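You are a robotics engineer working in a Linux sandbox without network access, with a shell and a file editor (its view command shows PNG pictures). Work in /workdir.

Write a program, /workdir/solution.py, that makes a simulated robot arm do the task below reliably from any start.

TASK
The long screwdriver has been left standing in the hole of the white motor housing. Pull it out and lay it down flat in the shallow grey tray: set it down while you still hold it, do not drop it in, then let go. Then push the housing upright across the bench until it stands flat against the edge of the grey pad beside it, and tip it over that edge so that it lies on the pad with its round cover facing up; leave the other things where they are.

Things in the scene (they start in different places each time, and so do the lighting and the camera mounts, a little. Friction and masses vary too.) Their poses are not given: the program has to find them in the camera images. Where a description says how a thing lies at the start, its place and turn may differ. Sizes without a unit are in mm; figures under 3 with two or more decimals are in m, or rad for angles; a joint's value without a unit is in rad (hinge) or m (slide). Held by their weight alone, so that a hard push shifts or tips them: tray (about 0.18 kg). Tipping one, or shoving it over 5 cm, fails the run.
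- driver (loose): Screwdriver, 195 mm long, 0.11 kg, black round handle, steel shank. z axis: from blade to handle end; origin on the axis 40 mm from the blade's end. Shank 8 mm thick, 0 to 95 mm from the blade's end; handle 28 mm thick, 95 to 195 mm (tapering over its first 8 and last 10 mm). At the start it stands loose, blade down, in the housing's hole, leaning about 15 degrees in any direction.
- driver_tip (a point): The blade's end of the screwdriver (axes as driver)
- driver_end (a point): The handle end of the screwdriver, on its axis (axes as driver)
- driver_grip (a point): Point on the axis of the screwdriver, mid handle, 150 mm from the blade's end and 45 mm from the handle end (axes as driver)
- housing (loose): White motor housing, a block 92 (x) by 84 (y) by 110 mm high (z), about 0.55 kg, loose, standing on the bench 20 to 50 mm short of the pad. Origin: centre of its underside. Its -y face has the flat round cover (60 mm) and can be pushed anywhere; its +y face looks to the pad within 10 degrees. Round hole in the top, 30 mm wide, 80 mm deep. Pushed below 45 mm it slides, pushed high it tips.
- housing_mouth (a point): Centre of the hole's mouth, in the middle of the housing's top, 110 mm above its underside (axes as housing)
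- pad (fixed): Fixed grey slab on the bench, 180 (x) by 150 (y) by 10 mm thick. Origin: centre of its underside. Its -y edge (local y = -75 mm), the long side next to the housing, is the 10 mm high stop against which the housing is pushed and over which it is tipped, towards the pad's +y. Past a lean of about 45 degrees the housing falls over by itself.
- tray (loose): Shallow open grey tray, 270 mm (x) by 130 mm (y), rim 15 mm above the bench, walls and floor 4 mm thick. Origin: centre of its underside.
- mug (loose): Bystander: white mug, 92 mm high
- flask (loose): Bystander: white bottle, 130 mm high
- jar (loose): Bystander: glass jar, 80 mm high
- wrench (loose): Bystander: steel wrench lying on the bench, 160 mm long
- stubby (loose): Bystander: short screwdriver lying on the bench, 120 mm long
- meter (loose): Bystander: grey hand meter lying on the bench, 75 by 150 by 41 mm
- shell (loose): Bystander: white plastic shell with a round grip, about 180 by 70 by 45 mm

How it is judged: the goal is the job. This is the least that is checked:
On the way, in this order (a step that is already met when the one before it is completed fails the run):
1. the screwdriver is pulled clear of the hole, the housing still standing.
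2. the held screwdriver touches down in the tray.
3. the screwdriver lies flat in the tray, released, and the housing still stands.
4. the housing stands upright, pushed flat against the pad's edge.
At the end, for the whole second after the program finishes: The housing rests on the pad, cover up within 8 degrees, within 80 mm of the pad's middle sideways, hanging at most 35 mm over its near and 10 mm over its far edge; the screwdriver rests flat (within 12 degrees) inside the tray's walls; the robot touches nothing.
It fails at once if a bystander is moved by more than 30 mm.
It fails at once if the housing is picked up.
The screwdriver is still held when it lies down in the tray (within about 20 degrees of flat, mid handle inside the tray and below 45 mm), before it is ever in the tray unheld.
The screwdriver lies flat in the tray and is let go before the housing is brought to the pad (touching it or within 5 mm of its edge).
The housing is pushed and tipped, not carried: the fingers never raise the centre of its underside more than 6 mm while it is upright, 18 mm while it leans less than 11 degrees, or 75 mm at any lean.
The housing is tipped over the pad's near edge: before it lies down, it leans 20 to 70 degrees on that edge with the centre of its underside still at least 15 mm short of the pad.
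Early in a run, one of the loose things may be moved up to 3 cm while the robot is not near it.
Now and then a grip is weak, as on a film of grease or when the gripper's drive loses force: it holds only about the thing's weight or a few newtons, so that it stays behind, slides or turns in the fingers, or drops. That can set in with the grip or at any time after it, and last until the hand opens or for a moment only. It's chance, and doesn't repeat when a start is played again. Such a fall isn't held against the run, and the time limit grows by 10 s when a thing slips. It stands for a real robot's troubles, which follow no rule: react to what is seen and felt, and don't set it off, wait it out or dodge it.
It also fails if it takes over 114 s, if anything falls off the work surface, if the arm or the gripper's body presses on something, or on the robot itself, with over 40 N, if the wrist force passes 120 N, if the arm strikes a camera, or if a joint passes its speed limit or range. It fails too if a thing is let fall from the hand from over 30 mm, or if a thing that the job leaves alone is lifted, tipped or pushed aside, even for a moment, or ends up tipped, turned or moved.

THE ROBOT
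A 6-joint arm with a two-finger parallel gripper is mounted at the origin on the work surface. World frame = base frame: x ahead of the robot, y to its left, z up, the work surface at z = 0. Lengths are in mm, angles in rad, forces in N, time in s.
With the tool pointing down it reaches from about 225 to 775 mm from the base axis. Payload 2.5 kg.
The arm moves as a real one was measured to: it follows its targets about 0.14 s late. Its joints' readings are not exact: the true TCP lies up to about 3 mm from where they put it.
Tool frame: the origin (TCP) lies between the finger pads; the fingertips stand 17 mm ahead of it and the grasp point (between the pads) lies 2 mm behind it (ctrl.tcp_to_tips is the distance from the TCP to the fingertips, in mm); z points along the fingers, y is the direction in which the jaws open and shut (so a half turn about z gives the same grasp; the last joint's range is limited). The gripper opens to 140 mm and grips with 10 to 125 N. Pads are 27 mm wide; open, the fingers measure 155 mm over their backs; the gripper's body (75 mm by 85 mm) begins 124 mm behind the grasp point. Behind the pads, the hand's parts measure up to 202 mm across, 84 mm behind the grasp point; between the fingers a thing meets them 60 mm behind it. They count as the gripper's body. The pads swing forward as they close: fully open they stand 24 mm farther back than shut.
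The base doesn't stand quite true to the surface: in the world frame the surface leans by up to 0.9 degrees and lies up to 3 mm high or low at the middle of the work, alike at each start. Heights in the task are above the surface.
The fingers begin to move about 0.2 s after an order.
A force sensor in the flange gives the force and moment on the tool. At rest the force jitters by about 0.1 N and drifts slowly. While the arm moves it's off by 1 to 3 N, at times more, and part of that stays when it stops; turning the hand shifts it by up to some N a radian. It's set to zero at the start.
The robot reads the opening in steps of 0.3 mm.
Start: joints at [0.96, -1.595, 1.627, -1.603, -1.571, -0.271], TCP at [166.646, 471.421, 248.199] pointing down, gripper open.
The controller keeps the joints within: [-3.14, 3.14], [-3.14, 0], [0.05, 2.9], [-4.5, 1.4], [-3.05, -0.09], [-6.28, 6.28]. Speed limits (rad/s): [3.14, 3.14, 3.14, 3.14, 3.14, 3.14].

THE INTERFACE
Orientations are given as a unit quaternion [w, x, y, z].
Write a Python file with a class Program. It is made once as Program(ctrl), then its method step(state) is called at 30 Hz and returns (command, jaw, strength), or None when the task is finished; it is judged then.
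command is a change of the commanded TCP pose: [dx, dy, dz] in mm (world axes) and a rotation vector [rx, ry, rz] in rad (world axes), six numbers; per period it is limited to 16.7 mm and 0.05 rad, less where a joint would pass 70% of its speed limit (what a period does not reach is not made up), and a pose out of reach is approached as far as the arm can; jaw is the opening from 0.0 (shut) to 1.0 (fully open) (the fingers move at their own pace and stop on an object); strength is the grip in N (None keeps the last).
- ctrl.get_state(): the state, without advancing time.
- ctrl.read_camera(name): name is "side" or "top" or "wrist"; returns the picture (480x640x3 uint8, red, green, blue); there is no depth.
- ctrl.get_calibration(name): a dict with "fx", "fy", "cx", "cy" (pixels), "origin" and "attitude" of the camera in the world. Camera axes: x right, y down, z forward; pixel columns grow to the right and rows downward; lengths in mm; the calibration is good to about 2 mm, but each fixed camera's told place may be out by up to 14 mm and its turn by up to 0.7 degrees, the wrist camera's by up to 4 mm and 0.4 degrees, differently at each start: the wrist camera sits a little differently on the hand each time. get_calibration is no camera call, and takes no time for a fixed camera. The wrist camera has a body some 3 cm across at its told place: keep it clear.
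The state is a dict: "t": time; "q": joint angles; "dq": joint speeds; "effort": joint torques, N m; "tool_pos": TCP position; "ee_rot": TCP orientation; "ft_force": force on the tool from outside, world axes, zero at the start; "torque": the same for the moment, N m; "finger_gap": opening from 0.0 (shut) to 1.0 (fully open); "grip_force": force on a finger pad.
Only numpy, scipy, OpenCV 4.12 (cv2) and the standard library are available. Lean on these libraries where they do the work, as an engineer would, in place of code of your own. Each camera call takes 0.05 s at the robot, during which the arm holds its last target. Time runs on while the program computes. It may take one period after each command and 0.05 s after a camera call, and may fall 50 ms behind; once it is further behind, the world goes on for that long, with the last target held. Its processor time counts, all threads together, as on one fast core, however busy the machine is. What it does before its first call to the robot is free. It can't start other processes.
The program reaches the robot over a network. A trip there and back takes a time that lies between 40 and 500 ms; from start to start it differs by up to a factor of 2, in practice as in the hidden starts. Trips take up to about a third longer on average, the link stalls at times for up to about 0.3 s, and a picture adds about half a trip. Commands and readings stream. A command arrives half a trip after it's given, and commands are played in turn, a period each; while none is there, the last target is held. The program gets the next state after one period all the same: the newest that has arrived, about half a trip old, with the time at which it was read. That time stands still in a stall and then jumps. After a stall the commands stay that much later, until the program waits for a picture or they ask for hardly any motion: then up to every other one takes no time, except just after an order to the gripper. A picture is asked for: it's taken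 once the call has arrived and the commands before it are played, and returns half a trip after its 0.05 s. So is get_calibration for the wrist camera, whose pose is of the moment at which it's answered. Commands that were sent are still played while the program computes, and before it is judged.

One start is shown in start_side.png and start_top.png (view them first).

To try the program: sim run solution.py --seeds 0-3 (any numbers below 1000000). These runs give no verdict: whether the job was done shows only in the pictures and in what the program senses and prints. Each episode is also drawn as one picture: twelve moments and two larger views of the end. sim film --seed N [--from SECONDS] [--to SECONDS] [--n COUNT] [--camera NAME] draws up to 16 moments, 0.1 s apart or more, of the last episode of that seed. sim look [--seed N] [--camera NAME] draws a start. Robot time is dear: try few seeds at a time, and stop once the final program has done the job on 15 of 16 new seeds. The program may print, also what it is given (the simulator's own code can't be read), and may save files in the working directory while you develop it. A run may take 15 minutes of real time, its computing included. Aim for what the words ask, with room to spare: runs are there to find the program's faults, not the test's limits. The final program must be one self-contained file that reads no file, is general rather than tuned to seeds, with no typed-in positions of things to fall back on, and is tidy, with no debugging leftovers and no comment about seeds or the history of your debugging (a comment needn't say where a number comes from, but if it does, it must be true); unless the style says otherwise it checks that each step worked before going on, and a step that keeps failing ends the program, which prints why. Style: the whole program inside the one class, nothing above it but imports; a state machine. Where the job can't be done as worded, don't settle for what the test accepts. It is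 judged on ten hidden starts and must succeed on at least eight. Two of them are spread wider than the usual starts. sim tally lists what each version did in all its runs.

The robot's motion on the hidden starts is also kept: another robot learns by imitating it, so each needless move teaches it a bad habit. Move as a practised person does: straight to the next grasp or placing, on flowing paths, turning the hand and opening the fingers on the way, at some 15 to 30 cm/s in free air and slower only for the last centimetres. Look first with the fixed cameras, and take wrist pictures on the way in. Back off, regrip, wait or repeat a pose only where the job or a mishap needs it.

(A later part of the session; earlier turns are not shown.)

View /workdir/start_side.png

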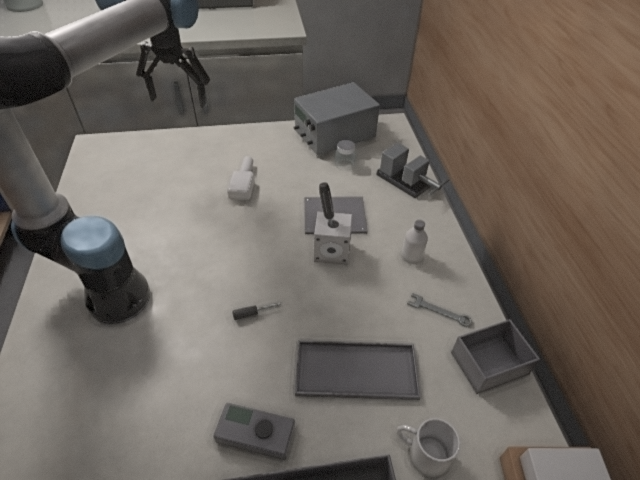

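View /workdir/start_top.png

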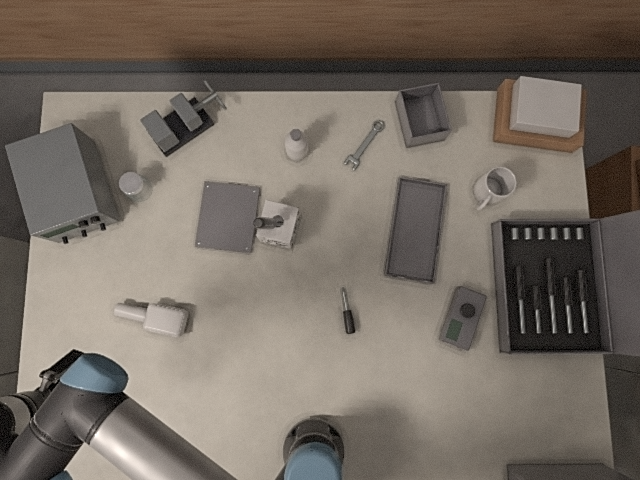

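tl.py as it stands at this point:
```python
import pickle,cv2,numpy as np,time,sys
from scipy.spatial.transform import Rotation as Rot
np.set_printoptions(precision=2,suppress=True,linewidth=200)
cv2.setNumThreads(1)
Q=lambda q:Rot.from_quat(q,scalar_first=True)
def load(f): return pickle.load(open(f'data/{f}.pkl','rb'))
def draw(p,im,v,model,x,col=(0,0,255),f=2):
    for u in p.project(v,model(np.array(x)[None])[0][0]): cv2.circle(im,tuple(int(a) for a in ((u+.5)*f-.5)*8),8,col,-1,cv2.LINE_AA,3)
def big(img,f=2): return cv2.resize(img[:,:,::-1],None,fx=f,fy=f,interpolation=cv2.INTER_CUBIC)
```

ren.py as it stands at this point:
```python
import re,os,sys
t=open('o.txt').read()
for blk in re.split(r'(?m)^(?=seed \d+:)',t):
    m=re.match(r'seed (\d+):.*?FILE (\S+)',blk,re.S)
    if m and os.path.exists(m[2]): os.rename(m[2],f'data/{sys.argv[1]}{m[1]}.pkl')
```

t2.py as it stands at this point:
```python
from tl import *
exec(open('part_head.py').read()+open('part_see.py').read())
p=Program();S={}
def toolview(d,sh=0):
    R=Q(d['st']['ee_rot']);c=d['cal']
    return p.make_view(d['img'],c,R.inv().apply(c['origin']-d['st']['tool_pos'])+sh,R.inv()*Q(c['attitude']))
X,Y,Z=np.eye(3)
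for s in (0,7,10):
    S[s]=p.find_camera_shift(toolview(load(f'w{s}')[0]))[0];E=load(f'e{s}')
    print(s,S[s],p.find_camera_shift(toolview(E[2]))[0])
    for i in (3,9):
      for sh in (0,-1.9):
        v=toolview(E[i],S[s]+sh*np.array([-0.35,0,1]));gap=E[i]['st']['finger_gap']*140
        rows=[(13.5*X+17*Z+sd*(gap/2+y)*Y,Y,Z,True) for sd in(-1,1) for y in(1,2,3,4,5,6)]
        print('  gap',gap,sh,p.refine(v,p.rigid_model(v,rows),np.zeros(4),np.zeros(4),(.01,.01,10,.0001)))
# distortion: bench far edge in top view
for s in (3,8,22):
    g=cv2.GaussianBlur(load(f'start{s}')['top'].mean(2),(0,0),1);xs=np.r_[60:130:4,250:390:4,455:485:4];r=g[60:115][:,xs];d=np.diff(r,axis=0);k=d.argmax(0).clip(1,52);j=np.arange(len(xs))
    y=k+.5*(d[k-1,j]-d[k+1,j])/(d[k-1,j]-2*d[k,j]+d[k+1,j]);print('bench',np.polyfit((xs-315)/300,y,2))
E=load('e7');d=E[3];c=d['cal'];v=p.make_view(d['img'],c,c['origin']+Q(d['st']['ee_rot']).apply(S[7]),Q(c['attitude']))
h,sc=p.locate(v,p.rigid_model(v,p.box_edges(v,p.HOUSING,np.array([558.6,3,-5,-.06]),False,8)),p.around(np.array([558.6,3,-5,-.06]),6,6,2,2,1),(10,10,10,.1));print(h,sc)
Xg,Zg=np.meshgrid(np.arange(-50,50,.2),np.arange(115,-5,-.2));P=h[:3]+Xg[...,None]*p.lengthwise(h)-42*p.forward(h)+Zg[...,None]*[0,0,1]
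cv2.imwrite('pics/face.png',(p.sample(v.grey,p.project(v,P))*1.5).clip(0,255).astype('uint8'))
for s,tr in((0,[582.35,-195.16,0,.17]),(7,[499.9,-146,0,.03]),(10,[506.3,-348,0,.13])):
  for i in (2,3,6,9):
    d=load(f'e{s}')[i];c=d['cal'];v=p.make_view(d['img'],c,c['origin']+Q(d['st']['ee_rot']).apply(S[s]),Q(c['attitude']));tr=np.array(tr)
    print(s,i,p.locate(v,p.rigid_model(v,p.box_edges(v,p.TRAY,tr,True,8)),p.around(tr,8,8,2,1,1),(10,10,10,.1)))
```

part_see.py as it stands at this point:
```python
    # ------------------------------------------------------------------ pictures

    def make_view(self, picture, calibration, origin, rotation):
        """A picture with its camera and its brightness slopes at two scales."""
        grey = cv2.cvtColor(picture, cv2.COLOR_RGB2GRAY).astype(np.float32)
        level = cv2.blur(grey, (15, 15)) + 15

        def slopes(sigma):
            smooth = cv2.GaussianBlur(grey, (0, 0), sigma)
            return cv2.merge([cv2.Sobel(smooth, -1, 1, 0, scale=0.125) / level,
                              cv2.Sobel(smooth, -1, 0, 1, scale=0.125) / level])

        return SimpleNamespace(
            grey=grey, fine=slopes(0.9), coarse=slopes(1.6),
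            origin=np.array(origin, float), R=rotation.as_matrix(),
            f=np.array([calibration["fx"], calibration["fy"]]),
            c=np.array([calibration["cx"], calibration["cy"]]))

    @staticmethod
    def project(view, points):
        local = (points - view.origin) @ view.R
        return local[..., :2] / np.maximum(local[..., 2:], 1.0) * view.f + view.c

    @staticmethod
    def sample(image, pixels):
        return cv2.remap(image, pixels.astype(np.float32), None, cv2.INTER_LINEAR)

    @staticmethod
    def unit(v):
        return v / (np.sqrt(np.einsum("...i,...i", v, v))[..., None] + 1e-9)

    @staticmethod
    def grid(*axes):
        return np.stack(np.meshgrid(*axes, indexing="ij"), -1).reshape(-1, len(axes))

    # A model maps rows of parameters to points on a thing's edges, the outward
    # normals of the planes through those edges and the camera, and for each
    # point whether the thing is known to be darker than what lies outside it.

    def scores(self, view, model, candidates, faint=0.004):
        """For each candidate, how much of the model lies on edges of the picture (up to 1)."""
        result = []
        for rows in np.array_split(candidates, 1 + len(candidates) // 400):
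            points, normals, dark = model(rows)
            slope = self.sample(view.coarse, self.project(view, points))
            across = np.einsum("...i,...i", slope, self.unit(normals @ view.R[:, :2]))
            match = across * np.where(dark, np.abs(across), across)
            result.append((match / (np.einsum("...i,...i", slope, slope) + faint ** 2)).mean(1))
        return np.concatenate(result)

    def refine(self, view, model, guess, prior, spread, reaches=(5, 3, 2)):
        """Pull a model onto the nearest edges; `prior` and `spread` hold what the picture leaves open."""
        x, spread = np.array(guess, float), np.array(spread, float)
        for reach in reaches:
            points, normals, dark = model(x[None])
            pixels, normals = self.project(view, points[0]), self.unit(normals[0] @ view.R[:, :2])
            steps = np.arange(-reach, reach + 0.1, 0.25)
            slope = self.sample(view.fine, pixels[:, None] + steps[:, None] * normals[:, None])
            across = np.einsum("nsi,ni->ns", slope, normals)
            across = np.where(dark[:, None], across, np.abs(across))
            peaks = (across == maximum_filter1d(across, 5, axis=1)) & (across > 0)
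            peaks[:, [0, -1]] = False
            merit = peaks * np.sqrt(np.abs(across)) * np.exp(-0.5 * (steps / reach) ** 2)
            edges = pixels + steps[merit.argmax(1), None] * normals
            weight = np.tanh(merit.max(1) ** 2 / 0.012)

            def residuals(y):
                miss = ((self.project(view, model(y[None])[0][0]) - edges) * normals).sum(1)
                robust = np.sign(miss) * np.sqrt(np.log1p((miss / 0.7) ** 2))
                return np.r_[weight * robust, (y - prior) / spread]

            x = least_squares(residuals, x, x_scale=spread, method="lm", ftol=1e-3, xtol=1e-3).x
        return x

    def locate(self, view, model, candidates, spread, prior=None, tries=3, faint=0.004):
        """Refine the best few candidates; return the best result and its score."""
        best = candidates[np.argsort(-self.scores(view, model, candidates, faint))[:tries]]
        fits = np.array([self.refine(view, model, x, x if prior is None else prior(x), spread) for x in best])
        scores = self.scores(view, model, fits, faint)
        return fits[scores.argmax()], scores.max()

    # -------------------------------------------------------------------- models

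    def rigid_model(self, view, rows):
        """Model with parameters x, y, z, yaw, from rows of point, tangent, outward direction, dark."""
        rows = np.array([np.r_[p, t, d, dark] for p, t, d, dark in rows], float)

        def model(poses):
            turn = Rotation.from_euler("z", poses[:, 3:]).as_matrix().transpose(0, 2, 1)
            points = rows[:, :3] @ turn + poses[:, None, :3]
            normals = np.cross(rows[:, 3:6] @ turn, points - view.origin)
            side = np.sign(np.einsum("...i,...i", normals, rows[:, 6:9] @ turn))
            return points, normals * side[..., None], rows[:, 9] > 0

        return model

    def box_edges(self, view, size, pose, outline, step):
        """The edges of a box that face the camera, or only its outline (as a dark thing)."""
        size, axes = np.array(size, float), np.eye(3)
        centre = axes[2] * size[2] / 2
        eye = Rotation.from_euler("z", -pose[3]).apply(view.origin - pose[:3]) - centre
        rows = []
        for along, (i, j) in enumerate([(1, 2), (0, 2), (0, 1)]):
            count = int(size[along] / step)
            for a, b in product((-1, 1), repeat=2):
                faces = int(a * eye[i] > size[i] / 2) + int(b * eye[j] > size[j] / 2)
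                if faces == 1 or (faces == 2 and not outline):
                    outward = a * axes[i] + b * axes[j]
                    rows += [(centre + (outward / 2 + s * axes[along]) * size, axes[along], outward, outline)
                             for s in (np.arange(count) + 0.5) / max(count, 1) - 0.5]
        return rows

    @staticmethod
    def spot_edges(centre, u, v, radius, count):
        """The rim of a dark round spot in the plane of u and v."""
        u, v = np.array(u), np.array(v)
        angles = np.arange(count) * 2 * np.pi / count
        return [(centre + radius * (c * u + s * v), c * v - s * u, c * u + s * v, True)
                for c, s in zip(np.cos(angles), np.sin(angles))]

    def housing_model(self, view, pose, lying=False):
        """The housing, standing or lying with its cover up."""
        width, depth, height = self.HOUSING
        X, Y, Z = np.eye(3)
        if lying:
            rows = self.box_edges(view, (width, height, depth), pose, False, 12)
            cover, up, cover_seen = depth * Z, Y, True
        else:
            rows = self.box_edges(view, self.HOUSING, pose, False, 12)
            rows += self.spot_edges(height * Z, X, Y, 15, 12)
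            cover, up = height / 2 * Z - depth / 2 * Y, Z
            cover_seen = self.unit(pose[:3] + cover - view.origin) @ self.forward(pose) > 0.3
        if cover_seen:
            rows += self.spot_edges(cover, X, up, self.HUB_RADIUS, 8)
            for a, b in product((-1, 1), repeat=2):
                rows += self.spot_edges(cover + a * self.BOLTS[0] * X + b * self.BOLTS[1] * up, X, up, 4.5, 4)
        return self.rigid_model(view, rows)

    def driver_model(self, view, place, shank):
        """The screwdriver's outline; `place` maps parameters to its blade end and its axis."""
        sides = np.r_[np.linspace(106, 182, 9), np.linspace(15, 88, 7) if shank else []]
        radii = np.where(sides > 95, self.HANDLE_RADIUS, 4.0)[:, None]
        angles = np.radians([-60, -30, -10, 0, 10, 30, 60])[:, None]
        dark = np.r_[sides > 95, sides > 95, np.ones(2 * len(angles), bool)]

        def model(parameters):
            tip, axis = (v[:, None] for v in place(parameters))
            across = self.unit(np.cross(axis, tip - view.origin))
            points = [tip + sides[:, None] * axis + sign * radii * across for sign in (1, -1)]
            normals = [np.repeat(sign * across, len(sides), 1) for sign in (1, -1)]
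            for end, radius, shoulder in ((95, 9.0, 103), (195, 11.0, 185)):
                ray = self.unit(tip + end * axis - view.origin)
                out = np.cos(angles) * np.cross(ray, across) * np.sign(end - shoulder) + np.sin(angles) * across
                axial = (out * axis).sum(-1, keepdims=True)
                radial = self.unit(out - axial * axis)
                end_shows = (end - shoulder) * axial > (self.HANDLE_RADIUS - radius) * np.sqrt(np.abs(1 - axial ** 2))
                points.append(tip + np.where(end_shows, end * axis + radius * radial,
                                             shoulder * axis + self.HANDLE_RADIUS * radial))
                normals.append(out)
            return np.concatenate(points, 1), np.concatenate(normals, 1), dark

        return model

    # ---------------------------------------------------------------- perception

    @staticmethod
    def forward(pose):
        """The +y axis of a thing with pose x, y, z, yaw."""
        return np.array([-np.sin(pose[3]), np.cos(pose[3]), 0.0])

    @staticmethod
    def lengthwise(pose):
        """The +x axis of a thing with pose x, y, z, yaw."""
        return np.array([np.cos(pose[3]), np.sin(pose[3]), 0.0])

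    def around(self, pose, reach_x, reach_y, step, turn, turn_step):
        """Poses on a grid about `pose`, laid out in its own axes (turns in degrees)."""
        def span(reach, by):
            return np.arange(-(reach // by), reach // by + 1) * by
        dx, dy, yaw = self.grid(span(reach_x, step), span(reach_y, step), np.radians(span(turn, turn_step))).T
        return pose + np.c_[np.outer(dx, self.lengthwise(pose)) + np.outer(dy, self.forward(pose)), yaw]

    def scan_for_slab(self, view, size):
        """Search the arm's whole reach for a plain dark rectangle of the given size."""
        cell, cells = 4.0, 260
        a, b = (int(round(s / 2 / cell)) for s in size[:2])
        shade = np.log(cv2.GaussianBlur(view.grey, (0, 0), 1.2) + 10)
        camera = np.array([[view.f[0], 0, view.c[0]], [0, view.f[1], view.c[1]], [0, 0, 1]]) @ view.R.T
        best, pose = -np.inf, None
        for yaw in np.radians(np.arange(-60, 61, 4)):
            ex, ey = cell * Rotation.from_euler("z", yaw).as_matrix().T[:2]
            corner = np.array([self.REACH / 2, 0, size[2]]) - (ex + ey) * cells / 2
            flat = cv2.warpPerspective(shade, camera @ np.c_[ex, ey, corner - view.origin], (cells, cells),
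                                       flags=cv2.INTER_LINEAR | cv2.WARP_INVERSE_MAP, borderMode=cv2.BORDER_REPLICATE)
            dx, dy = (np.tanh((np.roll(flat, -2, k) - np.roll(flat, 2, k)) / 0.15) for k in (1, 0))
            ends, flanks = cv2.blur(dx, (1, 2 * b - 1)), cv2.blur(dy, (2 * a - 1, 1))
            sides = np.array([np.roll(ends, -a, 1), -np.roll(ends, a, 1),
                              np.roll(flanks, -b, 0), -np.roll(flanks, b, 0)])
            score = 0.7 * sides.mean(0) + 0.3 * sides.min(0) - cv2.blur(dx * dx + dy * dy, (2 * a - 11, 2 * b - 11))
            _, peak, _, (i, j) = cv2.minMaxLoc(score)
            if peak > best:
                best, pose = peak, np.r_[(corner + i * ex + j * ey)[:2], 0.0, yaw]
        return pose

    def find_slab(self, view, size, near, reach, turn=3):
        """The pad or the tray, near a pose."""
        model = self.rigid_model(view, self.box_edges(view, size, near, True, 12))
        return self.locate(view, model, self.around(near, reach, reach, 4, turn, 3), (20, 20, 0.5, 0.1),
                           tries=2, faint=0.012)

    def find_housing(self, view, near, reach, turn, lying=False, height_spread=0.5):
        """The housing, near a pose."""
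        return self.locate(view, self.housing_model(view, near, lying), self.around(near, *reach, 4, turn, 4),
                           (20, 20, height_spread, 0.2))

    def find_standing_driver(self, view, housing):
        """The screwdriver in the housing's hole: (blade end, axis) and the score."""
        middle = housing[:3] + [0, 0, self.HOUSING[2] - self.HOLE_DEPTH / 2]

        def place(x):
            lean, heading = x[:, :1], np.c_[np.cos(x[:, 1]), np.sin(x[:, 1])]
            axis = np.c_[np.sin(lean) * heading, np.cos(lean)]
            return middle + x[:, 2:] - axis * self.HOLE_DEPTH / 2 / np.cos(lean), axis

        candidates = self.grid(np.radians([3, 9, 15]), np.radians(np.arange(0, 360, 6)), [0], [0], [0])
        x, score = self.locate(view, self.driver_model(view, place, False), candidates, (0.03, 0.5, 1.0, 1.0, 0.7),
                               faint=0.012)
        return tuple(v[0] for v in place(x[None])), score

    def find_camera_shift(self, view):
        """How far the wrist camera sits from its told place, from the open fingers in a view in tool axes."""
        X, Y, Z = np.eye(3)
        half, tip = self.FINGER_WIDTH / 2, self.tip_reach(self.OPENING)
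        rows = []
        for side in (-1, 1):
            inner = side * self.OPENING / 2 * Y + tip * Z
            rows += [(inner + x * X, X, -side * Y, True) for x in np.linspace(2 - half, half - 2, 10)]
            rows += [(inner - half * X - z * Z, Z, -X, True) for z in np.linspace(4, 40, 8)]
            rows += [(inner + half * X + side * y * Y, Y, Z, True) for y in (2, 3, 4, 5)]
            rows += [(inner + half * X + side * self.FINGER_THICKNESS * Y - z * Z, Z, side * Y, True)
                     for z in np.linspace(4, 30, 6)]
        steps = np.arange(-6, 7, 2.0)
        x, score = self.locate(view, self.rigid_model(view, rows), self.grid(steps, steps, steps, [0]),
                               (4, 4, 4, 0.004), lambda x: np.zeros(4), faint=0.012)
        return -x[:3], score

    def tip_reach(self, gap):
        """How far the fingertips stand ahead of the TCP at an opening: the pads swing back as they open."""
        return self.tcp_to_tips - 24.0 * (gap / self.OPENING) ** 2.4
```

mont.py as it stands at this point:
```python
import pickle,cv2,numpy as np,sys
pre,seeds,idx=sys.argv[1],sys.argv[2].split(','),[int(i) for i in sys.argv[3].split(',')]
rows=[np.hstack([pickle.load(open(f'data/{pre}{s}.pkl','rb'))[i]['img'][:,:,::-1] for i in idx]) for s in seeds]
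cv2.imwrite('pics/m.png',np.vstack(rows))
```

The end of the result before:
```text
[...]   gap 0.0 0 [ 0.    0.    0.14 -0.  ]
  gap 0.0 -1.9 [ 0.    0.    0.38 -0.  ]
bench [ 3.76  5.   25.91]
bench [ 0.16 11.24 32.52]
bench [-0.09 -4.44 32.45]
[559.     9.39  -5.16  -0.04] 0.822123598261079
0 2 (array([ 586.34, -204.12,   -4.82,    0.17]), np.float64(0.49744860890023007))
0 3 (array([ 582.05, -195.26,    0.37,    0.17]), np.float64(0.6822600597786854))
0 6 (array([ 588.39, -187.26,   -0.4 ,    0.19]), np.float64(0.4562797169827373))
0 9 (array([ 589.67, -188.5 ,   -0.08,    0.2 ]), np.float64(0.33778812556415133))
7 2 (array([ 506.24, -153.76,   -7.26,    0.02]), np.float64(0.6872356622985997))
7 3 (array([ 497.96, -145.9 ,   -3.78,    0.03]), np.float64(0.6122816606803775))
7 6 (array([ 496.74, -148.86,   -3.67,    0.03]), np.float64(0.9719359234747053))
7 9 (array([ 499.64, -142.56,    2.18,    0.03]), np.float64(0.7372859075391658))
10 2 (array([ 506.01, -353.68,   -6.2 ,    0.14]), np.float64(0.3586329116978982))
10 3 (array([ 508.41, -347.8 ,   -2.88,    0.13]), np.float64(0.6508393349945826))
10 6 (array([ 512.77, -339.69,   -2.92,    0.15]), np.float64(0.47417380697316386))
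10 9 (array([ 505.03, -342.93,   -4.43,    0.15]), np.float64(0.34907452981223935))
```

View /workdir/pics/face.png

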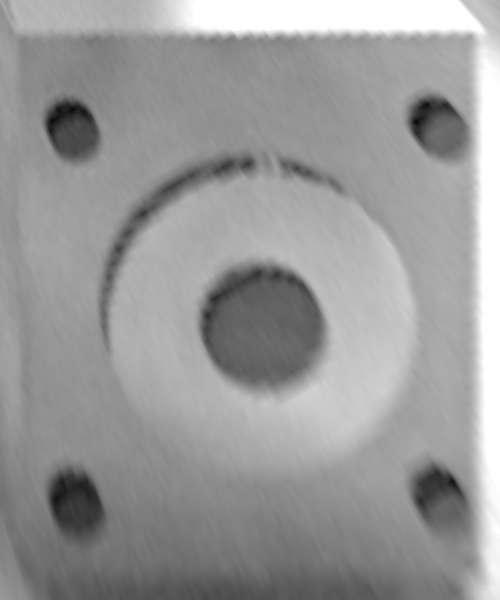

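```bash
cd /workdir; cat > t3.py <<'E'
from tl import *
from scipy.optimize import minimize_scalar
from scipy.ndimage import map_coordinates
def lines(img,minlen):
    g=cv2.cvtColor(img,cv2.COLOR_RGB2GRAY);gs=cv2.GaussianBlur(g.astype(np.float32),(0,0),1)
    L=cv2.createLineSegmentDetector().detect(cv2.GaussianBlur(g,(0,0),1))[0][:,0];out=[]
    for l in L:
        a,b=l[:2],l[2:];n=np.linalg.norm(b-a)
        if n<minlen: continue
        t=(b-a)/n;nn=np.array([-t[1],t[0]]);P=a+np.arange(4,n-4,2)[:,None]*t;s=np.arange(-3,3.1,.5)
        G=P[:,None]+s[:,None]*nn;pr=np.diff(map_coordinates(gs,[G[...,1],G[...,0]],order=3),axis=1);pr*=np.sign(pr.sum());pr=np.clip(pr-.4*pr.max(1,keepdims=True),0,None)+1e-9
        out.append(P+((pr*(s[1:]-.25)).sum(1)/pr.sum(1))[:,None]*nn)
    return out
def est(Ls,c):
    def cost(k):
        tot=0
        for P in Ls:
            u=(P-[c['cx'],c['cy']])/c['fx'];w=u*(1-k*(u**2).sum(1,keepdims=True));w-=w.mean(0);sv=np.linalg.svd(w,compute_uv=False)
            tot+=len(P)*np.log(.01+(sv[1]/sv[0]*np.linalg.norm(u-u.mean(0))*c['fx'])**2/len(P))
        return tot
    return minimize_scalar(cost,bounds=(-.3,.3),method='bounded').x,len(Ls)
for s in(0,7,10):
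    E=[d for d in load(f'e{s}') if d['name']=='wrist'];print('wrist',s,est(sum([lines(d['img'],110) for d in E],[]),E[0]['cal']))
for n in('top','side'):
  for g in range(4):
    D=[load(f'start{s}') for s in range(g*6,g*6+6)];print(n,est(sum([lines(d[n],120) for d in D],[]),D[0][n+'_cal']))
E
python3 t3.py
```

```text
wrist 0 (np.float64(-0.005474129344649524), 25)
wrist 7 (np.float64(-0.005387228893639354), 39)
wrist 10 (np.float64(-0.0047125733181036565), 23)
top (np.float64(0.0008296749099970726), 40)
top (np.float64(-0.0027965543572639243), 39)
top (np.float64(-0.0009240300104284653), 43)
top (np.float64(-0.002454097165638786), 38)
side (np.float64(-0.0021992926105328255), 34)
side (np.float64(0.002167362910450168), 38)
side (np.float64(-0.0015820522382683946), 31)
side (np.float64(-0.0015682559034969445), 32)
```

```bash
cd /workdir; cat > part_head.py <<'E'
from itertools import product
from types import SimpleNamespace

import cv2
import numpy as np
from scipy.ndimage import maximum_filter1d
from scipy.optimize import least_squares
from scipy.spatial.transform import Rotation


class Program:
    """Lay the screwdriver in the tray, then push the housing to the pad and tip it over.

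    A state machine. Each state is a generator that yields one command per period
    and returns the name of the next state:

        survey -> approach -> grasp -> carry -> lay -> inspect -> push -> tip -> confirm

    A lost screwdriver leads back to approach (still in the hole) or to search -> pick.
    Lengths are in mm. A thing's pose is x, y, z, yaw; the screwdriver's is its blade
    end and its axis, which points to the handle end.
    """

    # The things
    HOUSING = (92.0, 84.0, 110.0)
    HOLE_DEPTH = 80.0
    HUB_RADIUS = 12.0               # dark disc in the middle of the cover
    BOLTS = (36.0, 37.0)            # dark bolt heads, from the middle of the cover
    PAD = (180.0, 150.0, 10.0)
    TRAY = (270.0, 130.0, 15.0)
    TRAY_WALL = 4.0
    DRIVER_LENGTH = 195.0
    HANDLE_RADIUS = 14.0

    # The robot
    RATE = 30
    REACH = 775.0
    OPENING = 140.0
    FINGER_WIDTH = 27.0
    FINGER_THICKNESS = 7.0
    OPEN_TIPS = -8.7                # tool z at which the wrist camera sees the open fingertips

    # The plan
    FAST = 280.0                    # mm/s in free air
    TURN_RATE = 1.25                # rad/s
    CREEP = 12.0                    # mm/s while feeling for contact
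    GRIP = 35.0                     # N
    GRIP_AT = 132.0                 # from the blade's end, near the centre of mass
    BITE = 11.0                     # how far the fingers reach past the handle's axis
    LAY_PITCH = np.radians(4)       # blade down, so that the screwdriver lands before the fingers
    PUSH_TILT = np.radians(16)      # the fingertips lead the rest of the hand
    PUSH_GAP = 32.0                 # two fingers apart square the housing up
    PUSH_HEIGHT = 35.0
    TIP_HEIGHT = 96.0
    MAX_VISITS = 4                  # a state entered more often than this keeps failing

    UP = np.array([0.0, 0.0, 1.0])

    def __init__(self, ctrl):
        cv2.setNumThreads(1)
        self.ctrl = ctrl
        self.tcp_to_tips = ctrl.tcp_to_tips
        self.states = {state.__name__: state for state in (
            self.survey, self.approach, self.grasp, self.carry, self.lay, self.search,
            self.pick, self.inspect, self.push, self.tip, self.confirm)}
        self.visits = dict.fromkeys(self.states, 0)
        self.trouble = ""
        self.sensed = None                      # newest robot state
        self.pos = self.rot = None              # commanded TCP pose
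        self.velocity = np.zeros(6)             # last command
        self.gap = self.OPENING                 # commanded opening
        self.mount = None                       # wrist camera on the hand
        self.first_top = None                   # the bench as it was at the start
        self.pad = self.tray = self.housing = self.driver = None
        self.hold = None                        # the screwdriver in tool axes
        self.running = self.survey()

    def step(self, state):
        self.sensed = state
        while self.running:
            try:
                return next(self.running), self.gap / self.OPENING, self.GRIP
            except StopIteration as finished:
                self.enter(finished.value)
        return None

    def enter(self, name):
        self.running = None
        if name == "done":
            print("Done: the screwdriver lies in the tray and the housing on the pad.")
        elif name == "failed" or self.visits[name] >= self.MAX_VISITS:
            print("Giving up:", self.trouble)
        else:
            self.visits[name] += 1
            self.running = self.states[name]()

    def setback(self, trouble, then):
        """Note what went wrong and name the state that deals with it."""
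        self.trouble = trouble
        print(f"{self.sensed['t']:.1f} s: {trouble}")
        return then

E
cat > part_states.py <<'E'
    # -------------------------------------------------------------------- states

    def survey(self):
        """Find the pad, the tray and the housing from above, and the wrist camera's true place."""
        yield from self.wait(0)
        self.pos, self.rot = self.sensed_pose()
        told = self.ctrl.get_calibration("wrist")
        self.mount = SimpleNamespace(
            calibration=told, pos=self.rot.inv().apply(told["origin"] - self.pos),
            rot=self.rot.inv() * Rotation.from_quat(told["attitude"], scalar_first=True))
        shift, score = self.find_camera_shift(
            self.make_view(self.ctrl.read_camera("wrist"), told, self.mount.pos, self.mount.rot))
        if score > 0.6:
            self.mount.pos += shift

        top = self.first_top = self.fixed_view("top")
        self.pad, pad_score = self.find_slab(top, self.PAD, self.scan_for_slab(top, self.PAD), 0, 0)
        self.tray, tray_score = self.find_slab(top, self.TRAY, self.scan_for_slab(top, self.TRAY), 0, 0)
        if min(pad_score, tray_score) < 0.45:
            return self.setback("the top camera does not show both the pad and the tray", "survey")
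        beside_pad = self.pad - np.r_[(self.PAD[1] / 2 + self.HOUSING[1] / 2 + 36) * self.forward(self.pad), 0]
        self.housing, _ = self.find_housing(top, beside_pad, (48, 30), 12)
        return "approach"

    def approach(self):
        """Come in over the pad and measure the housing and the screwdriver with the wrist camera."""
        rot = self.hand_rotation(self.grasp_heading() + np.pi, np.radians(-38))
        yield from self.glide([self.leg(self.housing[:3] + 190 * self.UP - rot.apply([0, 0, 120]), rot,
                                        gap=self.OPENING)])
        view = yield from self.wrist_view()
        housing, score = self.find_housing(view, self.housing, (52, 52), 16, height_spread=3)
        if score < 0.5:
            return self.setback("the housing is not seen standing", "approach")
        self.housing = housing
        self.update_pad(view, 28)
        self.driver, score = self.find_standing_driver(view, housing)
        if score < 0.55:
            return self.setback("the screwdriver is not seen in the hole", "search")
        return "grasp"

    def grasp(self):
        """Take the handle aslant, so that the hand can later lay it flat."""
        tip, axis = self.driver
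        heading = np.array([np.cos(self.grasp_heading()), np.sin(self.grasp_heading()), 0.0])
        slant = np.clip(np.radians(57) + np.arcsin(axis @ heading), np.radians(43), np.radians(58))
        self.hold = self.plan_hold(slant)
        pos, rot = self.hand_for(tip - 5 * axis * [1, 1, 0], axis, heading)
        yield from self.glide([self.leg(pos - rot.apply([0, 0, 55]), rot, gap=95),
                               self.leg(pos, rot, 130, gap=60)])
        if not (yield from self.close_on_handle()):
            yield from self.let_go(60, -self.rot.apply([0, 0, 60]))
            return self.setback("no firm grip on the handle", "approach")
        return "carry"

    def carry(self):
        """Draw the screwdriver out, turn it level over the tray, and look at both."""
        axis = self.rot.apply(self.hold.axis)
        standing = axis[2] > 0.7
        clear = self.pos + (135 * self.unit(axis + self.UP) if standing else 150 * self.UP)
        pos, rot = self.lay_pose()
        lost = yield from self.glide([self.leg(clear, self.rot, 200), self.leg(pos + 190 * self.UP, rot)],
                                     until=self.hand_empty)
        if lost:
            yield from self.brake()
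            near_hole = standing and np.linalg.norm((self.pos - self.housing[:3])[:2]) < 90
            return self.setback("the screwdriver slipped out", "approach" if near_hole else "search")
        view = yield from self.wrist_view()
        tray, score = self.find_slab(view, self.TRAY, np.r_[self.tray[:2], self.housing[2], self.tray[3]], 56, 9, 3)
        if score > 0.4:
            self.tray = tray
        self.update_hold(view)
        return "lay"

    def lay(self):
        """Lower the screwdriver until it is felt to touch the tray's floor, then let go."""
        pos, rot = self.lay_pose()
        touching = self.force_over(self.UP, 6.0)
        landed = yield from self.glide([self.leg(pos + 8 * self.UP, rot, 220),
                                        self.leg(pos - 15 * self.UP, rot, self.CREEP)],
                                       until=lambda: touching() or self.hand_empty())
        if self.hand_empty():
            yield from self.brake()
            return self.setback("the screwdriver slipped out over the tray", "search")
        if not landed:
            return self.setback("the tray's floor was not felt", "carry")
        yield from self.ease_off()
        self.driver = self.held_driver()
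        yield from self.open_fingers(48)
        return "inspect"

    def search(self):
        """Clear the top camera's view and find the fallen screwdriver."""
        return "failed"
        yield

    def pick(self):
        return "failed"
        yield

    def inspect(self):
        """Move over the housing; check the screwdriver, and measure the housing against the pad."""
        rot = self.hand_rotation(self.pad[3] + np.pi / 2, self.PUSH_TILT)
        over = self.housing[:3] - 80 * self.forward(self.pad) + 175 * self.UP
        rise = np.r_[self.pos[:2], max(self.pos[2], over[2] - 10)]
        yield from self.glide([self.leg(rise, self.rot), self.leg(over, rot, gap=self.PUSH_GAP)])
        view = yield from self.wrist_view()
        housing, score = self.find_housing(view, self.housing, (10, 10), 4, height_spread=2)
        if score < 0.6:
            housing, score = self.find_housing(view, self.housing, (40, 50), 16, height_spread=2)
        if score < 0.5:
            return self.setback("the housing is not seen standing", "confirm")
        self.housing = housing
        self.update_pad(view, 10)
        return "push"

    def push(self):
        """Push low with two fingers, squaring the housing up, until the pad's edge is felt."""
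        ahead, depth = self.forward(self.pad), self.HOUSING[1]
        rot = self.hand_rotation(self.pad[3] + np.pi / 2, self.PUSH_TILT)
        centre = self.housing[:3] + self.PUSH_HEIGHT * self.UP
        face = centre - depth / 2 * self.forward(self.housing)
        skew = abs(np.sin(self.housing[3] - self.pad[3])) * (self.PUSH_GAP / 2 + self.FINGER_THICKNESS)
        distance = (self.pad[:3] - centre) @ ahead - self.PAD[1] / 2 - depth / 2
        square = centre - depth / 2 * ahead
        flush = square + distance * ahead
        yield from self.glide([self.fingertip_leg(face - (skew + 11) * ahead, rot, 220)])
        stopped = yield from self.glide(
            [self.fingertip_leg(face - skew * ahead, rot, 60),
             self.fingertip_leg(square + min(12, distance - 7) * ahead, rot, 60),
             self.fingertip_leg(flush - 6 * ahead, rot, 60),
             self.fingertip_leg(flush + 12 * ahead, rot, self.CREEP)],
            until=self.force_over(-ahead, 11.0))
        yield from self.ease_off()
        self.short = short = (flush - self.fingertip()) @ ahead
        self.housing = np.r_[self.fingertip() + depth / 2 * ahead - self.PUSH_HEIGHT * self.UP, self.pad[3]]
        if not stopped or short > 7:
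            yield from self.glide([self.leg(self.pos - 12 * ahead, rot)])
            return self.setback("the housing was not felt to reach the pad's edge", "inspect")
        return "tip"

    def tip(self):
        """Push high on the cover face, following its arc about the pad's edge past the balance point."""
        ahead, depth, rot = self.forward(self.pad), self.HOUSING[1], self.rot
        edge = self.housing[:3] + depth / 2 * ahead + self.PAD[2] * self.UP
        arm = (self.TIP_HEIGHT - self.PAD[2]) * self.UP - depth * ahead
        arc = edge + Rotation.from_rotvec(np.outer(np.radians(np.arange(0, 57, 7)), np.cross(self.UP, ahead))).apply(arm)
        yield from self.glide([self.fingertip_leg(self.fingertip() - 7 * ahead, rot, 80),
                               self.fingertip_leg(arc[0] - 7 * ahead, rot, 180)], ramp=0.25)
        jammed = yield from self.glide([self.fingertip_leg(point, rot, 70) for point in arc],
                                       until=self.force_over(-ahead, 20.0), ramp=0.25)
        if jammed:
            yield from self.glide([self.fingertip_leg(arc[0] - 15 * ahead, rot, 60)])
            return self.setback("the housing jammed instead of tipping", "inspect")
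        return "confirm"

    def confirm(self):
        """Lift the hand away and check that the housing lies on the pad with its cover up."""
        ahead, side = self.forward(self.pad), self.lengthwise(self.pad)
        offset = (self.housing - self.pad)[:3] @ side
        expected = self.pad + np.r_[offset * side - 34 * ahead + self.PAD[2] * self.UP, 0]
        yield from self.glide([self.leg(expected[:3] - 80 * ahead + 200 * self.UP, self.rot, 200)])
        view = yield from self.wrist_view()
        lying, score = self.find_housing(view, expected, (16, 28), 8, lying=True)
        if score < 0.6:
            return self.setback("the housing is not seen lying cover up", "inspect")
        across, along = (lying - self.pad)[:3] @ side, (lying - self.pad)[:3] @ ahead
        overhang = self.HOUSING[2] / 2 - self.PAD[1] / 2 - along
        self.res = across, overhang, score
        if abs(across) > 80 or overhang > 35:
            return self.setback(f"the housing lies {across:.0f} mm aside, {overhang:.0f} mm over the edge", "failed")
        return "done"

    # ------------------------------------------------------------- hand geometry

    @staticmethod
    def hand_rotation(yaw, tilt):
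        """Fingers down with the camera's side towards `yaw`, then swung that way by `tilt`."""
        return Rotation.from_euler("ZYX", [yaw, -tilt, np.pi])

    def grasp_heading(self):
        """The fingers come in across the arm's line, where the wrist has room."""
        return np.arctan2(self.housing[1], self.housing[0]) - np.radians(70)

    def plan_hold(self, slant):
        """The screwdriver in tool axes when its blade points `slant` away from the fingers."""
        half = self.FINGER_WIDTH / 2
        inset = min(self.BITE / 2 / max(np.cos(slant), 1e-3), half)
        grip = np.array([inset - half, 0, self.tcp_to_tips - (self.BITE - inset * np.cos(slant)) / np.sin(slant)])
        axis = -np.array([np.sin(slant), 0, np.cos(slant)])
        return SimpleNamespace(grip=grip, axis=axis, length=self.GRIP_AT)

    def hand_for(self, tip, axis, towards):
        """The hand pose that has the held screwdriver at `tip` and `axis`, reaching in the direction `towards`."""
        rot = Rotation.align_vectors([axis, towards], [self.hold.axis, [0, 0, 1]], [np.inf, 1])[0]
        return tip + self.hold.length * axis - rot.apply(self.hold.grip), rot

    def held_driver(self):
        axis = self.rot.apply(self.hold.axis)
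        return self.pos + self.rot.apply(self.hold.grip) - self.hold.length * axis, axis

    def lay_pose(self):
        """The hand pose with the screwdriver on the middle of the tray's floor, blade away from the robot."""
        axis = np.sin(self.LAY_PITCH) * self.UP - np.cos(self.LAY_PITCH) * self.lengthwise(self.tray)
        middle = self.tray[:3] + (self.TRAY_WALL + self.HANDLE_RADIUS) * self.UP
        return self.hand_for(middle - self.DRIVER_LENGTH / 2 * axis, axis, -self.UP)

    def fingertip_offset(self):
        """The middle of the fingertips' leading edge in tool axes."""
        return np.array([self.FINGER_WIDTH / 2, 0, self.tcp_to_tips])

    def fingertip(self):
        return self.pos + self.rot.apply(self.fingertip_offset())

    def fingertip_leg(self, point, rot, speed):
        return self.leg(point - rot.apply(self.fingertip_offset()), rot, speed)

    # -------------------------------------------------------------------- motion

    def leg(self, pos, rot, speed=FAST, gap=None):
        """A straight stretch of a path; the fingers are ordered to `gap` as it begins."""
        return SimpleNamespace(pos=pos, rot=rot, speed=speed, gap=gap)

    def glide(self, legs, until=None, ramp=0.4):
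        """Follow legs as one smoothed path. Returns True if `until` ended it early."""
        start, start_rot = pos, rot = self.pos, self.rot
        shifts, turns, periods = [], [], []
        for leg in legs:
            shifts.append(leg.pos - pos)
            turns.append((leg.rot * rot.inv()).as_rotvec())
            seconds = max(np.linalg.norm(shifts[-1]) / leg.speed, np.linalg.norm(turns[-1]) / self.TURN_RATE)
            periods.append(max(1, int(np.ceil(seconds * self.RATE))))
            pos, rot = leg.pos, leg.rot
        active = np.repeat(np.arange(len(legs)), periods)
        window = np.hanning(int(ramp * self.RATE) + 2)[1:-1]
        progress = np.array([np.convolve(active == k, window).cumsum() for k in range(len(legs))])
        for period, shares in enumerate((progress / progress[:, -1:]).T):
            leg = legs[active[min(period, len(active) - 1)]]
            if leg.gap is not None:
                self.gap = leg.gap
            rot = start_rot
            for share, turn in zip(shares, turns):
                rot = Rotation.from_rotvec(share * turn) * rot
            yield self.command(start + shares @ shifts, rot)
            if until and until():
                return True
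        for _ in range(self.RATE // 2 if until and legs[-1].speed <= self.CREEP else 0):
            yield self.command(self.pos, self.rot)
            if until():
                return True
        return False

    def command(self, pos, rot):
        self.velocity = np.r_[pos - self.pos, (rot * self.rot.inv()).as_rotvec()]
        self.pos, self.rot = pos, rot
        return self.velocity

    def wait(self, seconds):
        for _ in range(round(seconds * self.RATE)):
            yield self.command(self.pos, self.rot)

    def brake(self):
        """Come to rest smoothly from a path that was cut short."""
        velocity = self.velocity
        for share in np.linspace(0.85, 0, 6):
            yield self.command(self.pos + share * velocity[:3], Rotation.from_rotvec(share * velocity[3:]) * self.rot)

    def ease_off(self):
        """Take the target, which runs ahead of the readings, back to where contact was felt."""
        yield from self.glide([self.leg(self.sensed["tool_pos"], self.rot, 60)], ramp=0.1)

    def close_on_handle(self):
        """Shut the fingers; True if they stop firmly at the handle's thickness."""
        self.gap = 0
        for _ in range(2 * self.RATE):
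            yield self.command(self.pos, self.rot)
            if self.hand_empty():
                return False
            if self.sensed["grip_force"] > 0.6 * self.GRIP and self.sensed_gap() < 2 * self.HANDLE_RADIUS + 5:
                return True
        return False

    def open_fingers(self, gap):
        self.gap = gap
        for _ in range(self.RATE):
            yield self.command(self.pos, self.rot)
            if self.sensed_gap() > 2 * self.HANDLE_RADIUS + 4:
                break

    def let_go(self, gap, retreat):
        yield from self.open_fingers(gap)
        yield from self.glide([self.leg(self.pos + retreat, self.rot)])

    # ------------------------------------------------------------------- sensing

    def sensed_pose(self):
        return np.array(self.sensed["tool_pos"]), Rotation.from_quat(self.sensed["ee_rot"], scalar_first=True)

    def sensed_gap(self):
        return self.sensed["finger_gap"] * self.OPENING

    def hand_empty(self):
        return self.sensed_gap() < self.HANDLE_RADIUS

    def force_over(self, direction, limit):
        """A test for the force along `direction` having risen by `limit` from its present value."""
        rest = self.sensed["ft_force"] @ direction
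        return lambda: self.sensed["ft_force"] @ direction - rest > limit

    def fixed_view(self, name):
        told = self.ctrl.get_calibration(name)
        return self.make_view(self.ctrl.read_camera(name), told, told["origin"],
                              Rotation.from_quat(told["attitude"], scalar_first=True))

    def wrist_view(self):
        """Let the arm catch up, then take a wrist picture."""
        yield from self.wait(0.17)
        picture = self.ctrl.read_camera("wrist")
        self.sensed = self.ctrl.get_state()
        pos, rot = self.sensed_pose()
        if np.linalg.norm(pos - self.pos) > 2:
            self.pos, self.rot = pos, rot
        return self.make_view(picture, self.mount.calibration, pos + rot.apply(self.mount.pos), rot * self.mount.rot)

    def update_pad(self, view, reach):
        """Measure the pad again where the standing housing does not hide it."""
        near = np.r_[self.pad[:2], self.housing[2], self.pad[3]]
        turn = Rotation.from_euler("z", [self.housing[3], near[3]][0])
        corners = turn.apply(self.grid([-0.55, 0.55], [-0.55, 0.55], [0, 1]) * self.HOUSING) + self.housing[:3]
        hidden = cv2.convexHull(self.project(view, corners).astype(np.float32))
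        rows = self.box_edges(view, self.PAD, near, True, 5)
        pixels = self.project(view, self.rigid_model(view, rows)(near[None])[0][0])
        rows = [row for row, pixel in zip(rows, pixels)
                if pixel[1] > 0 and cv2.pointPolygonTest(hidden, tuple(pixel), False) < 0]
        if len(rows) > 15:
            pad, score = self.locate(view, self.rigid_model(view, rows), self.around(view, near, reach, reach, 0),
                                     (10, 10, 0.5, 0.004), tries=2, faint=0.012)
            if score > 0.5:
                self.pad = pad

    def update_hold(self, view):
        pass

E
python3 - <<'E'
s=open('part_see.py').read()
s=s.replace('''    def around(self, pose, reach_x, reach_y, step, turn, turn_step):
        """Poses on a grid about `pose`, laid out in its own axes (turns in degrees)."""
        def span(reach, by):
            return np.arange(-(reach // by), reach // by + 1) * by
        dx, dy, yaw = self.grid(span(reach_x, step), span(reach_y, step), np.radians(span(turn, turn_step))).T
''','''    def around(self, view, pose, reach_x, reach_y, turn):
        """Poses a few pixels apart about `pose`, laid out in its own axes (`turn` in degrees)."""
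        def span(reach, by):
            return np.arange(-(reach // by), reach // by + 1) * by
        step = min(4.0, 3.3 * np.linalg.norm(pose[:3] - view.origin) / view.f[0])
        dx, dy, yaw = self.grid(span(reach_x, step), span(reach_y, step), np.radians(span(turn, 3.9))).T
''')
s=s.replace('''near, reach, turn=3):''','''near, reach, turn, height_spread=0.5):''').replace('''self.around(near, reach, reach, 4, turn, 3), (20, 20, 0.5, 0.1),''','''self.around(view, near, reach, reach, turn), (20, 20, height_spread, 0.1),''')
s=s.replace("self.around(near, *reach, 4, turn, 4)","self.around(view, near, *reach, turn)")
s=s.replace("half, tip = self.FINGER_WIDTH / 2, self.tip_reach(self.OPENING)","half = self.FINGER_WIDTH / 2").replace("* Y + tip * Z","* Y + self.OPEN_TIPS * Z")
s=s[:s.index("\n    def tip_reach")]
s=s.replace('''            count = int(size[along] / step)
''','''            count = int(size[along] / step * np.sqrt(1 - self.unit(eye)[along] ** 2) + 0.5)
''')
# cheap first pass on a third of the points
s=s.replace('''        best = candidates[np.argsort(-self.scores(view, model, candidates, faint))[:tries]]
''','''        best = candidates[np.argsort(-self.scores(view, model, candidates, faint))[:tries]]
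''')
open('part_see.py','w').write(s)
E
cat > part_dev.py <<'E'

import pickle,os,time
Base=Program
class Spy:
    def __init__(s,c,log): s.c=c;s.log=log;s.tcp_to_tips=c.tcp_to_tips
    def get_state(s): return s.c.get_state()
    def get_calibration(s,n): return s.c.get_calibration(n)
    def read_camera(s,n):
        s.last=s.c.read_camera(n);s.name=n;return s.last
class Program(Base):
    def __init__(s,c):
        s.L=dict(views=[],trace=[],fits=[]);s.cur='survey';np.set_printoptions(precision=2,suppress=True,linewidth=200)
        Base.__init__(s,Spy(c,s.L))
    def make_view(s,pic,cal,o,r):
        v=Base.make_view(s,pic,cal,o,r);v.k=len(s.L['views'])
        s.L['views'].append(dict(img=pic,cal=cal,o=np.array(o),r=r.as_quat(),state=s.cur,name=s.ctrl.name,pos=s.pos,rot=s.rot.as_quat(),hold=s.hold and dict(vars(s.hold)),pad=s.pad,tray=s.tray,housing=s.housing,driver=s.driver));return v
    def locate(s,v,m,*a,**k):
        x,sc=Base.locate(s,v,m,*a,**k);s.L['fits'].append((v.k,s.project(v,m(x[None])[0][0]),x,sc))
        import sys
        s.notes=getattr(s,'notes','')+' %s%s=%.2f'%(sys._getframe(1).f_code.co_name.split('_',1)[-1][:8],np.round(x,2),sc);return x,sc
    def enter(s,n):
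        print('%.1f %s>%s'%(s.sensed['t'],s.cur,n),getattr(s,'notes',''),*( ['short',round(s.short,1)] if s.cur=='push' else ['res',np.array(s.res)] if s.cur=='confirm' and hasattr(s,'res') else ['dz',round(s.pos[2]-s.lay_pose()[0][2],1)] if s.cur=='lay' else []));s.notes='';s.cur=n;Base.enter(s,n)
    def step(s,st):
        r=Base.step(s,st)
        s.L['trace'].append((s.cur,st['t'],*st['tool_pos'],*s.pos,*st['ft_force'],st['finger_gap']*140,st['grip_force'],*st['q'],*st['torque']))
        if r is None:
            f='data/r%d_%d.pkl'%(time.time_ns()//1000000%10**9,os.getpid());pickle.dump(s.L,open(f,'wb'));print('FILE',f)
        return r
E
cat > go.sh <<'E'
cat part_head.py part_states.py part_see.py > solution.py
cat solution.py part_dev.py $2 > dev.py
sim run dev.py --seeds $1 > o.txt; grep -v -e FILE -e printed: -e drawn o.txt; grep drawn o.txt | tail -1; python3 ren.py r
E
cat > show.py <<'E'
from tl import *
rows=[]
for s in sys.argv[1].split(','):
    L=load(f'r{s}');ims=[]
    for k in map(int,sys.argv[2].split(',')):
        if k>=len(L['views']): ims.append(np.zeros((480,640,3),'uint8'));continue
        im=L['views'][k]['img'][:,:,::-1].copy()
        for j,px,x,sc in L['fits']:
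            if j==k:
                for u in px: cv2.circle(im,tuple(int(a) for a in u*8),7,(0,0,255),-1,cv2.LINE_AA,3)
        cv2.putText(im,f"{s} {L['views'][k]['state']}",(5,20),0,.7,(0,255,255),2);ims.append(im)
    rows.append(np.hstack(ims))
cv2.imwrite('pics/m.png',np.vstack(rows))
E
cat > tr.py <<'E'
from tl import *
T=load(f'r{sys.argv[1]}')['trace'];a,b=float(sys.argv[2]),float(sys.argv[3]);n=int(sys.argv[4]) if len(sys.argv)>4 else 1
for r in [r for r in T if a<=r[1]<=b][::n]: print(r[0],*['%.2f'%r[1]],*['%.1f'%x for x in r[2:13]])
E
sed -i 's/"inspect")\n//' part_states.py; bash go.sh 3,5
```

```text
seed 3: ran (23.49 s, 0.36 s of it while the program computed)
  peaks (forces smoothed over 0.04 s; joint_speed as a share of its limit): {'wrist_N': 44.41, 'joint_speed': 0.35}
    0.0 survey>approach  camera_s[ 0.41  0.04 -1.45 -0.  ]=0.98 slab[453.33 276.16   0.1    0.06]=0.83 slab[ 570.25 -280.45    0.05    0.18]=0.92 housing[449.55 124.28   0.11  -0.08]=0.75
    3.3 approach>grasp  housing[445.33 133.4   -1.26  -0.07]=0.77 pad[455.66 285.23  -1.27   0.05]=0.89 standing[ 0.25  0.11  0.69 -0.89 -0.58]=0.95
    5.2 grasp>carry 
    8.8 carry>lay  slab[ 586.84 -269.95   -1.13    0.23]=0.66
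    11.7 lay>inspect  dz 0.4
    14.4 inspect>push  housing[444.53 135.61  -3.26  -0.05]=0.88 pad[450.68 285.82  -3.35   0.05]=0.61
    17.8 push>tip  short -3.6
    20.7 tip>confirm 
    22.0 confirm>done  housing[440.35 233.48   6.77   0.04]=0.92 res [-12.91  31.76   0.92]
    Done: the screwdriver lies in the tray and the housing on the pad.
seed 5: ran (24.61 s, 0.43 s of it while the program computed)
  peaks (forces smoothed over 0.04 s; joint_speed as a share of its limit): {'wrist_N': 37.21, 'joint_speed': 0.33}
    0.0 survey>approach  camera_s[3.11 1.21 1.98 0.  ]=0.98 slab[555.09 133.61   0.14  -0.21]=0.97 slab[ 466.56 -251.2     0.05   -0.24]=0.97 housing[520.44  -1.96   0.13  -0.34]=0.77
    4.2 approach>grasp  housing[522.35  -1.65  -0.22  -0.35]=0.79 pad[555.38 134.68  -0.45  -0.2 ]=0.93 standing[ 0.26  5.82  0.35 -0.8  -0.31]=0.93
    6.2 grasp>carry 
    9.9 carry>lay  slab[ 448.89 -231.76   -8.2    -0.22]=0.66
    12.6 lay>inspect  dz 4.7
    15.3 inspect>push  housing[522.19  -1.09  -0.5   -0.33]=0.85 pad[553.56 132.76  -0.51  -0.2 ]=0.90
    18.8 push>tip  short -6.5
    21.6 tip>confirm 
    23.1 confirm>done  housing[539.62  88.05   9.43  -0.2 ]=0.94 res [-4.9  26.58  0.94]
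    Done: the screwdriver lies in the tray and the housing on the pad.
2 run
seed 5 drawn, picture: /workdir/pics/film_47_5.png
```

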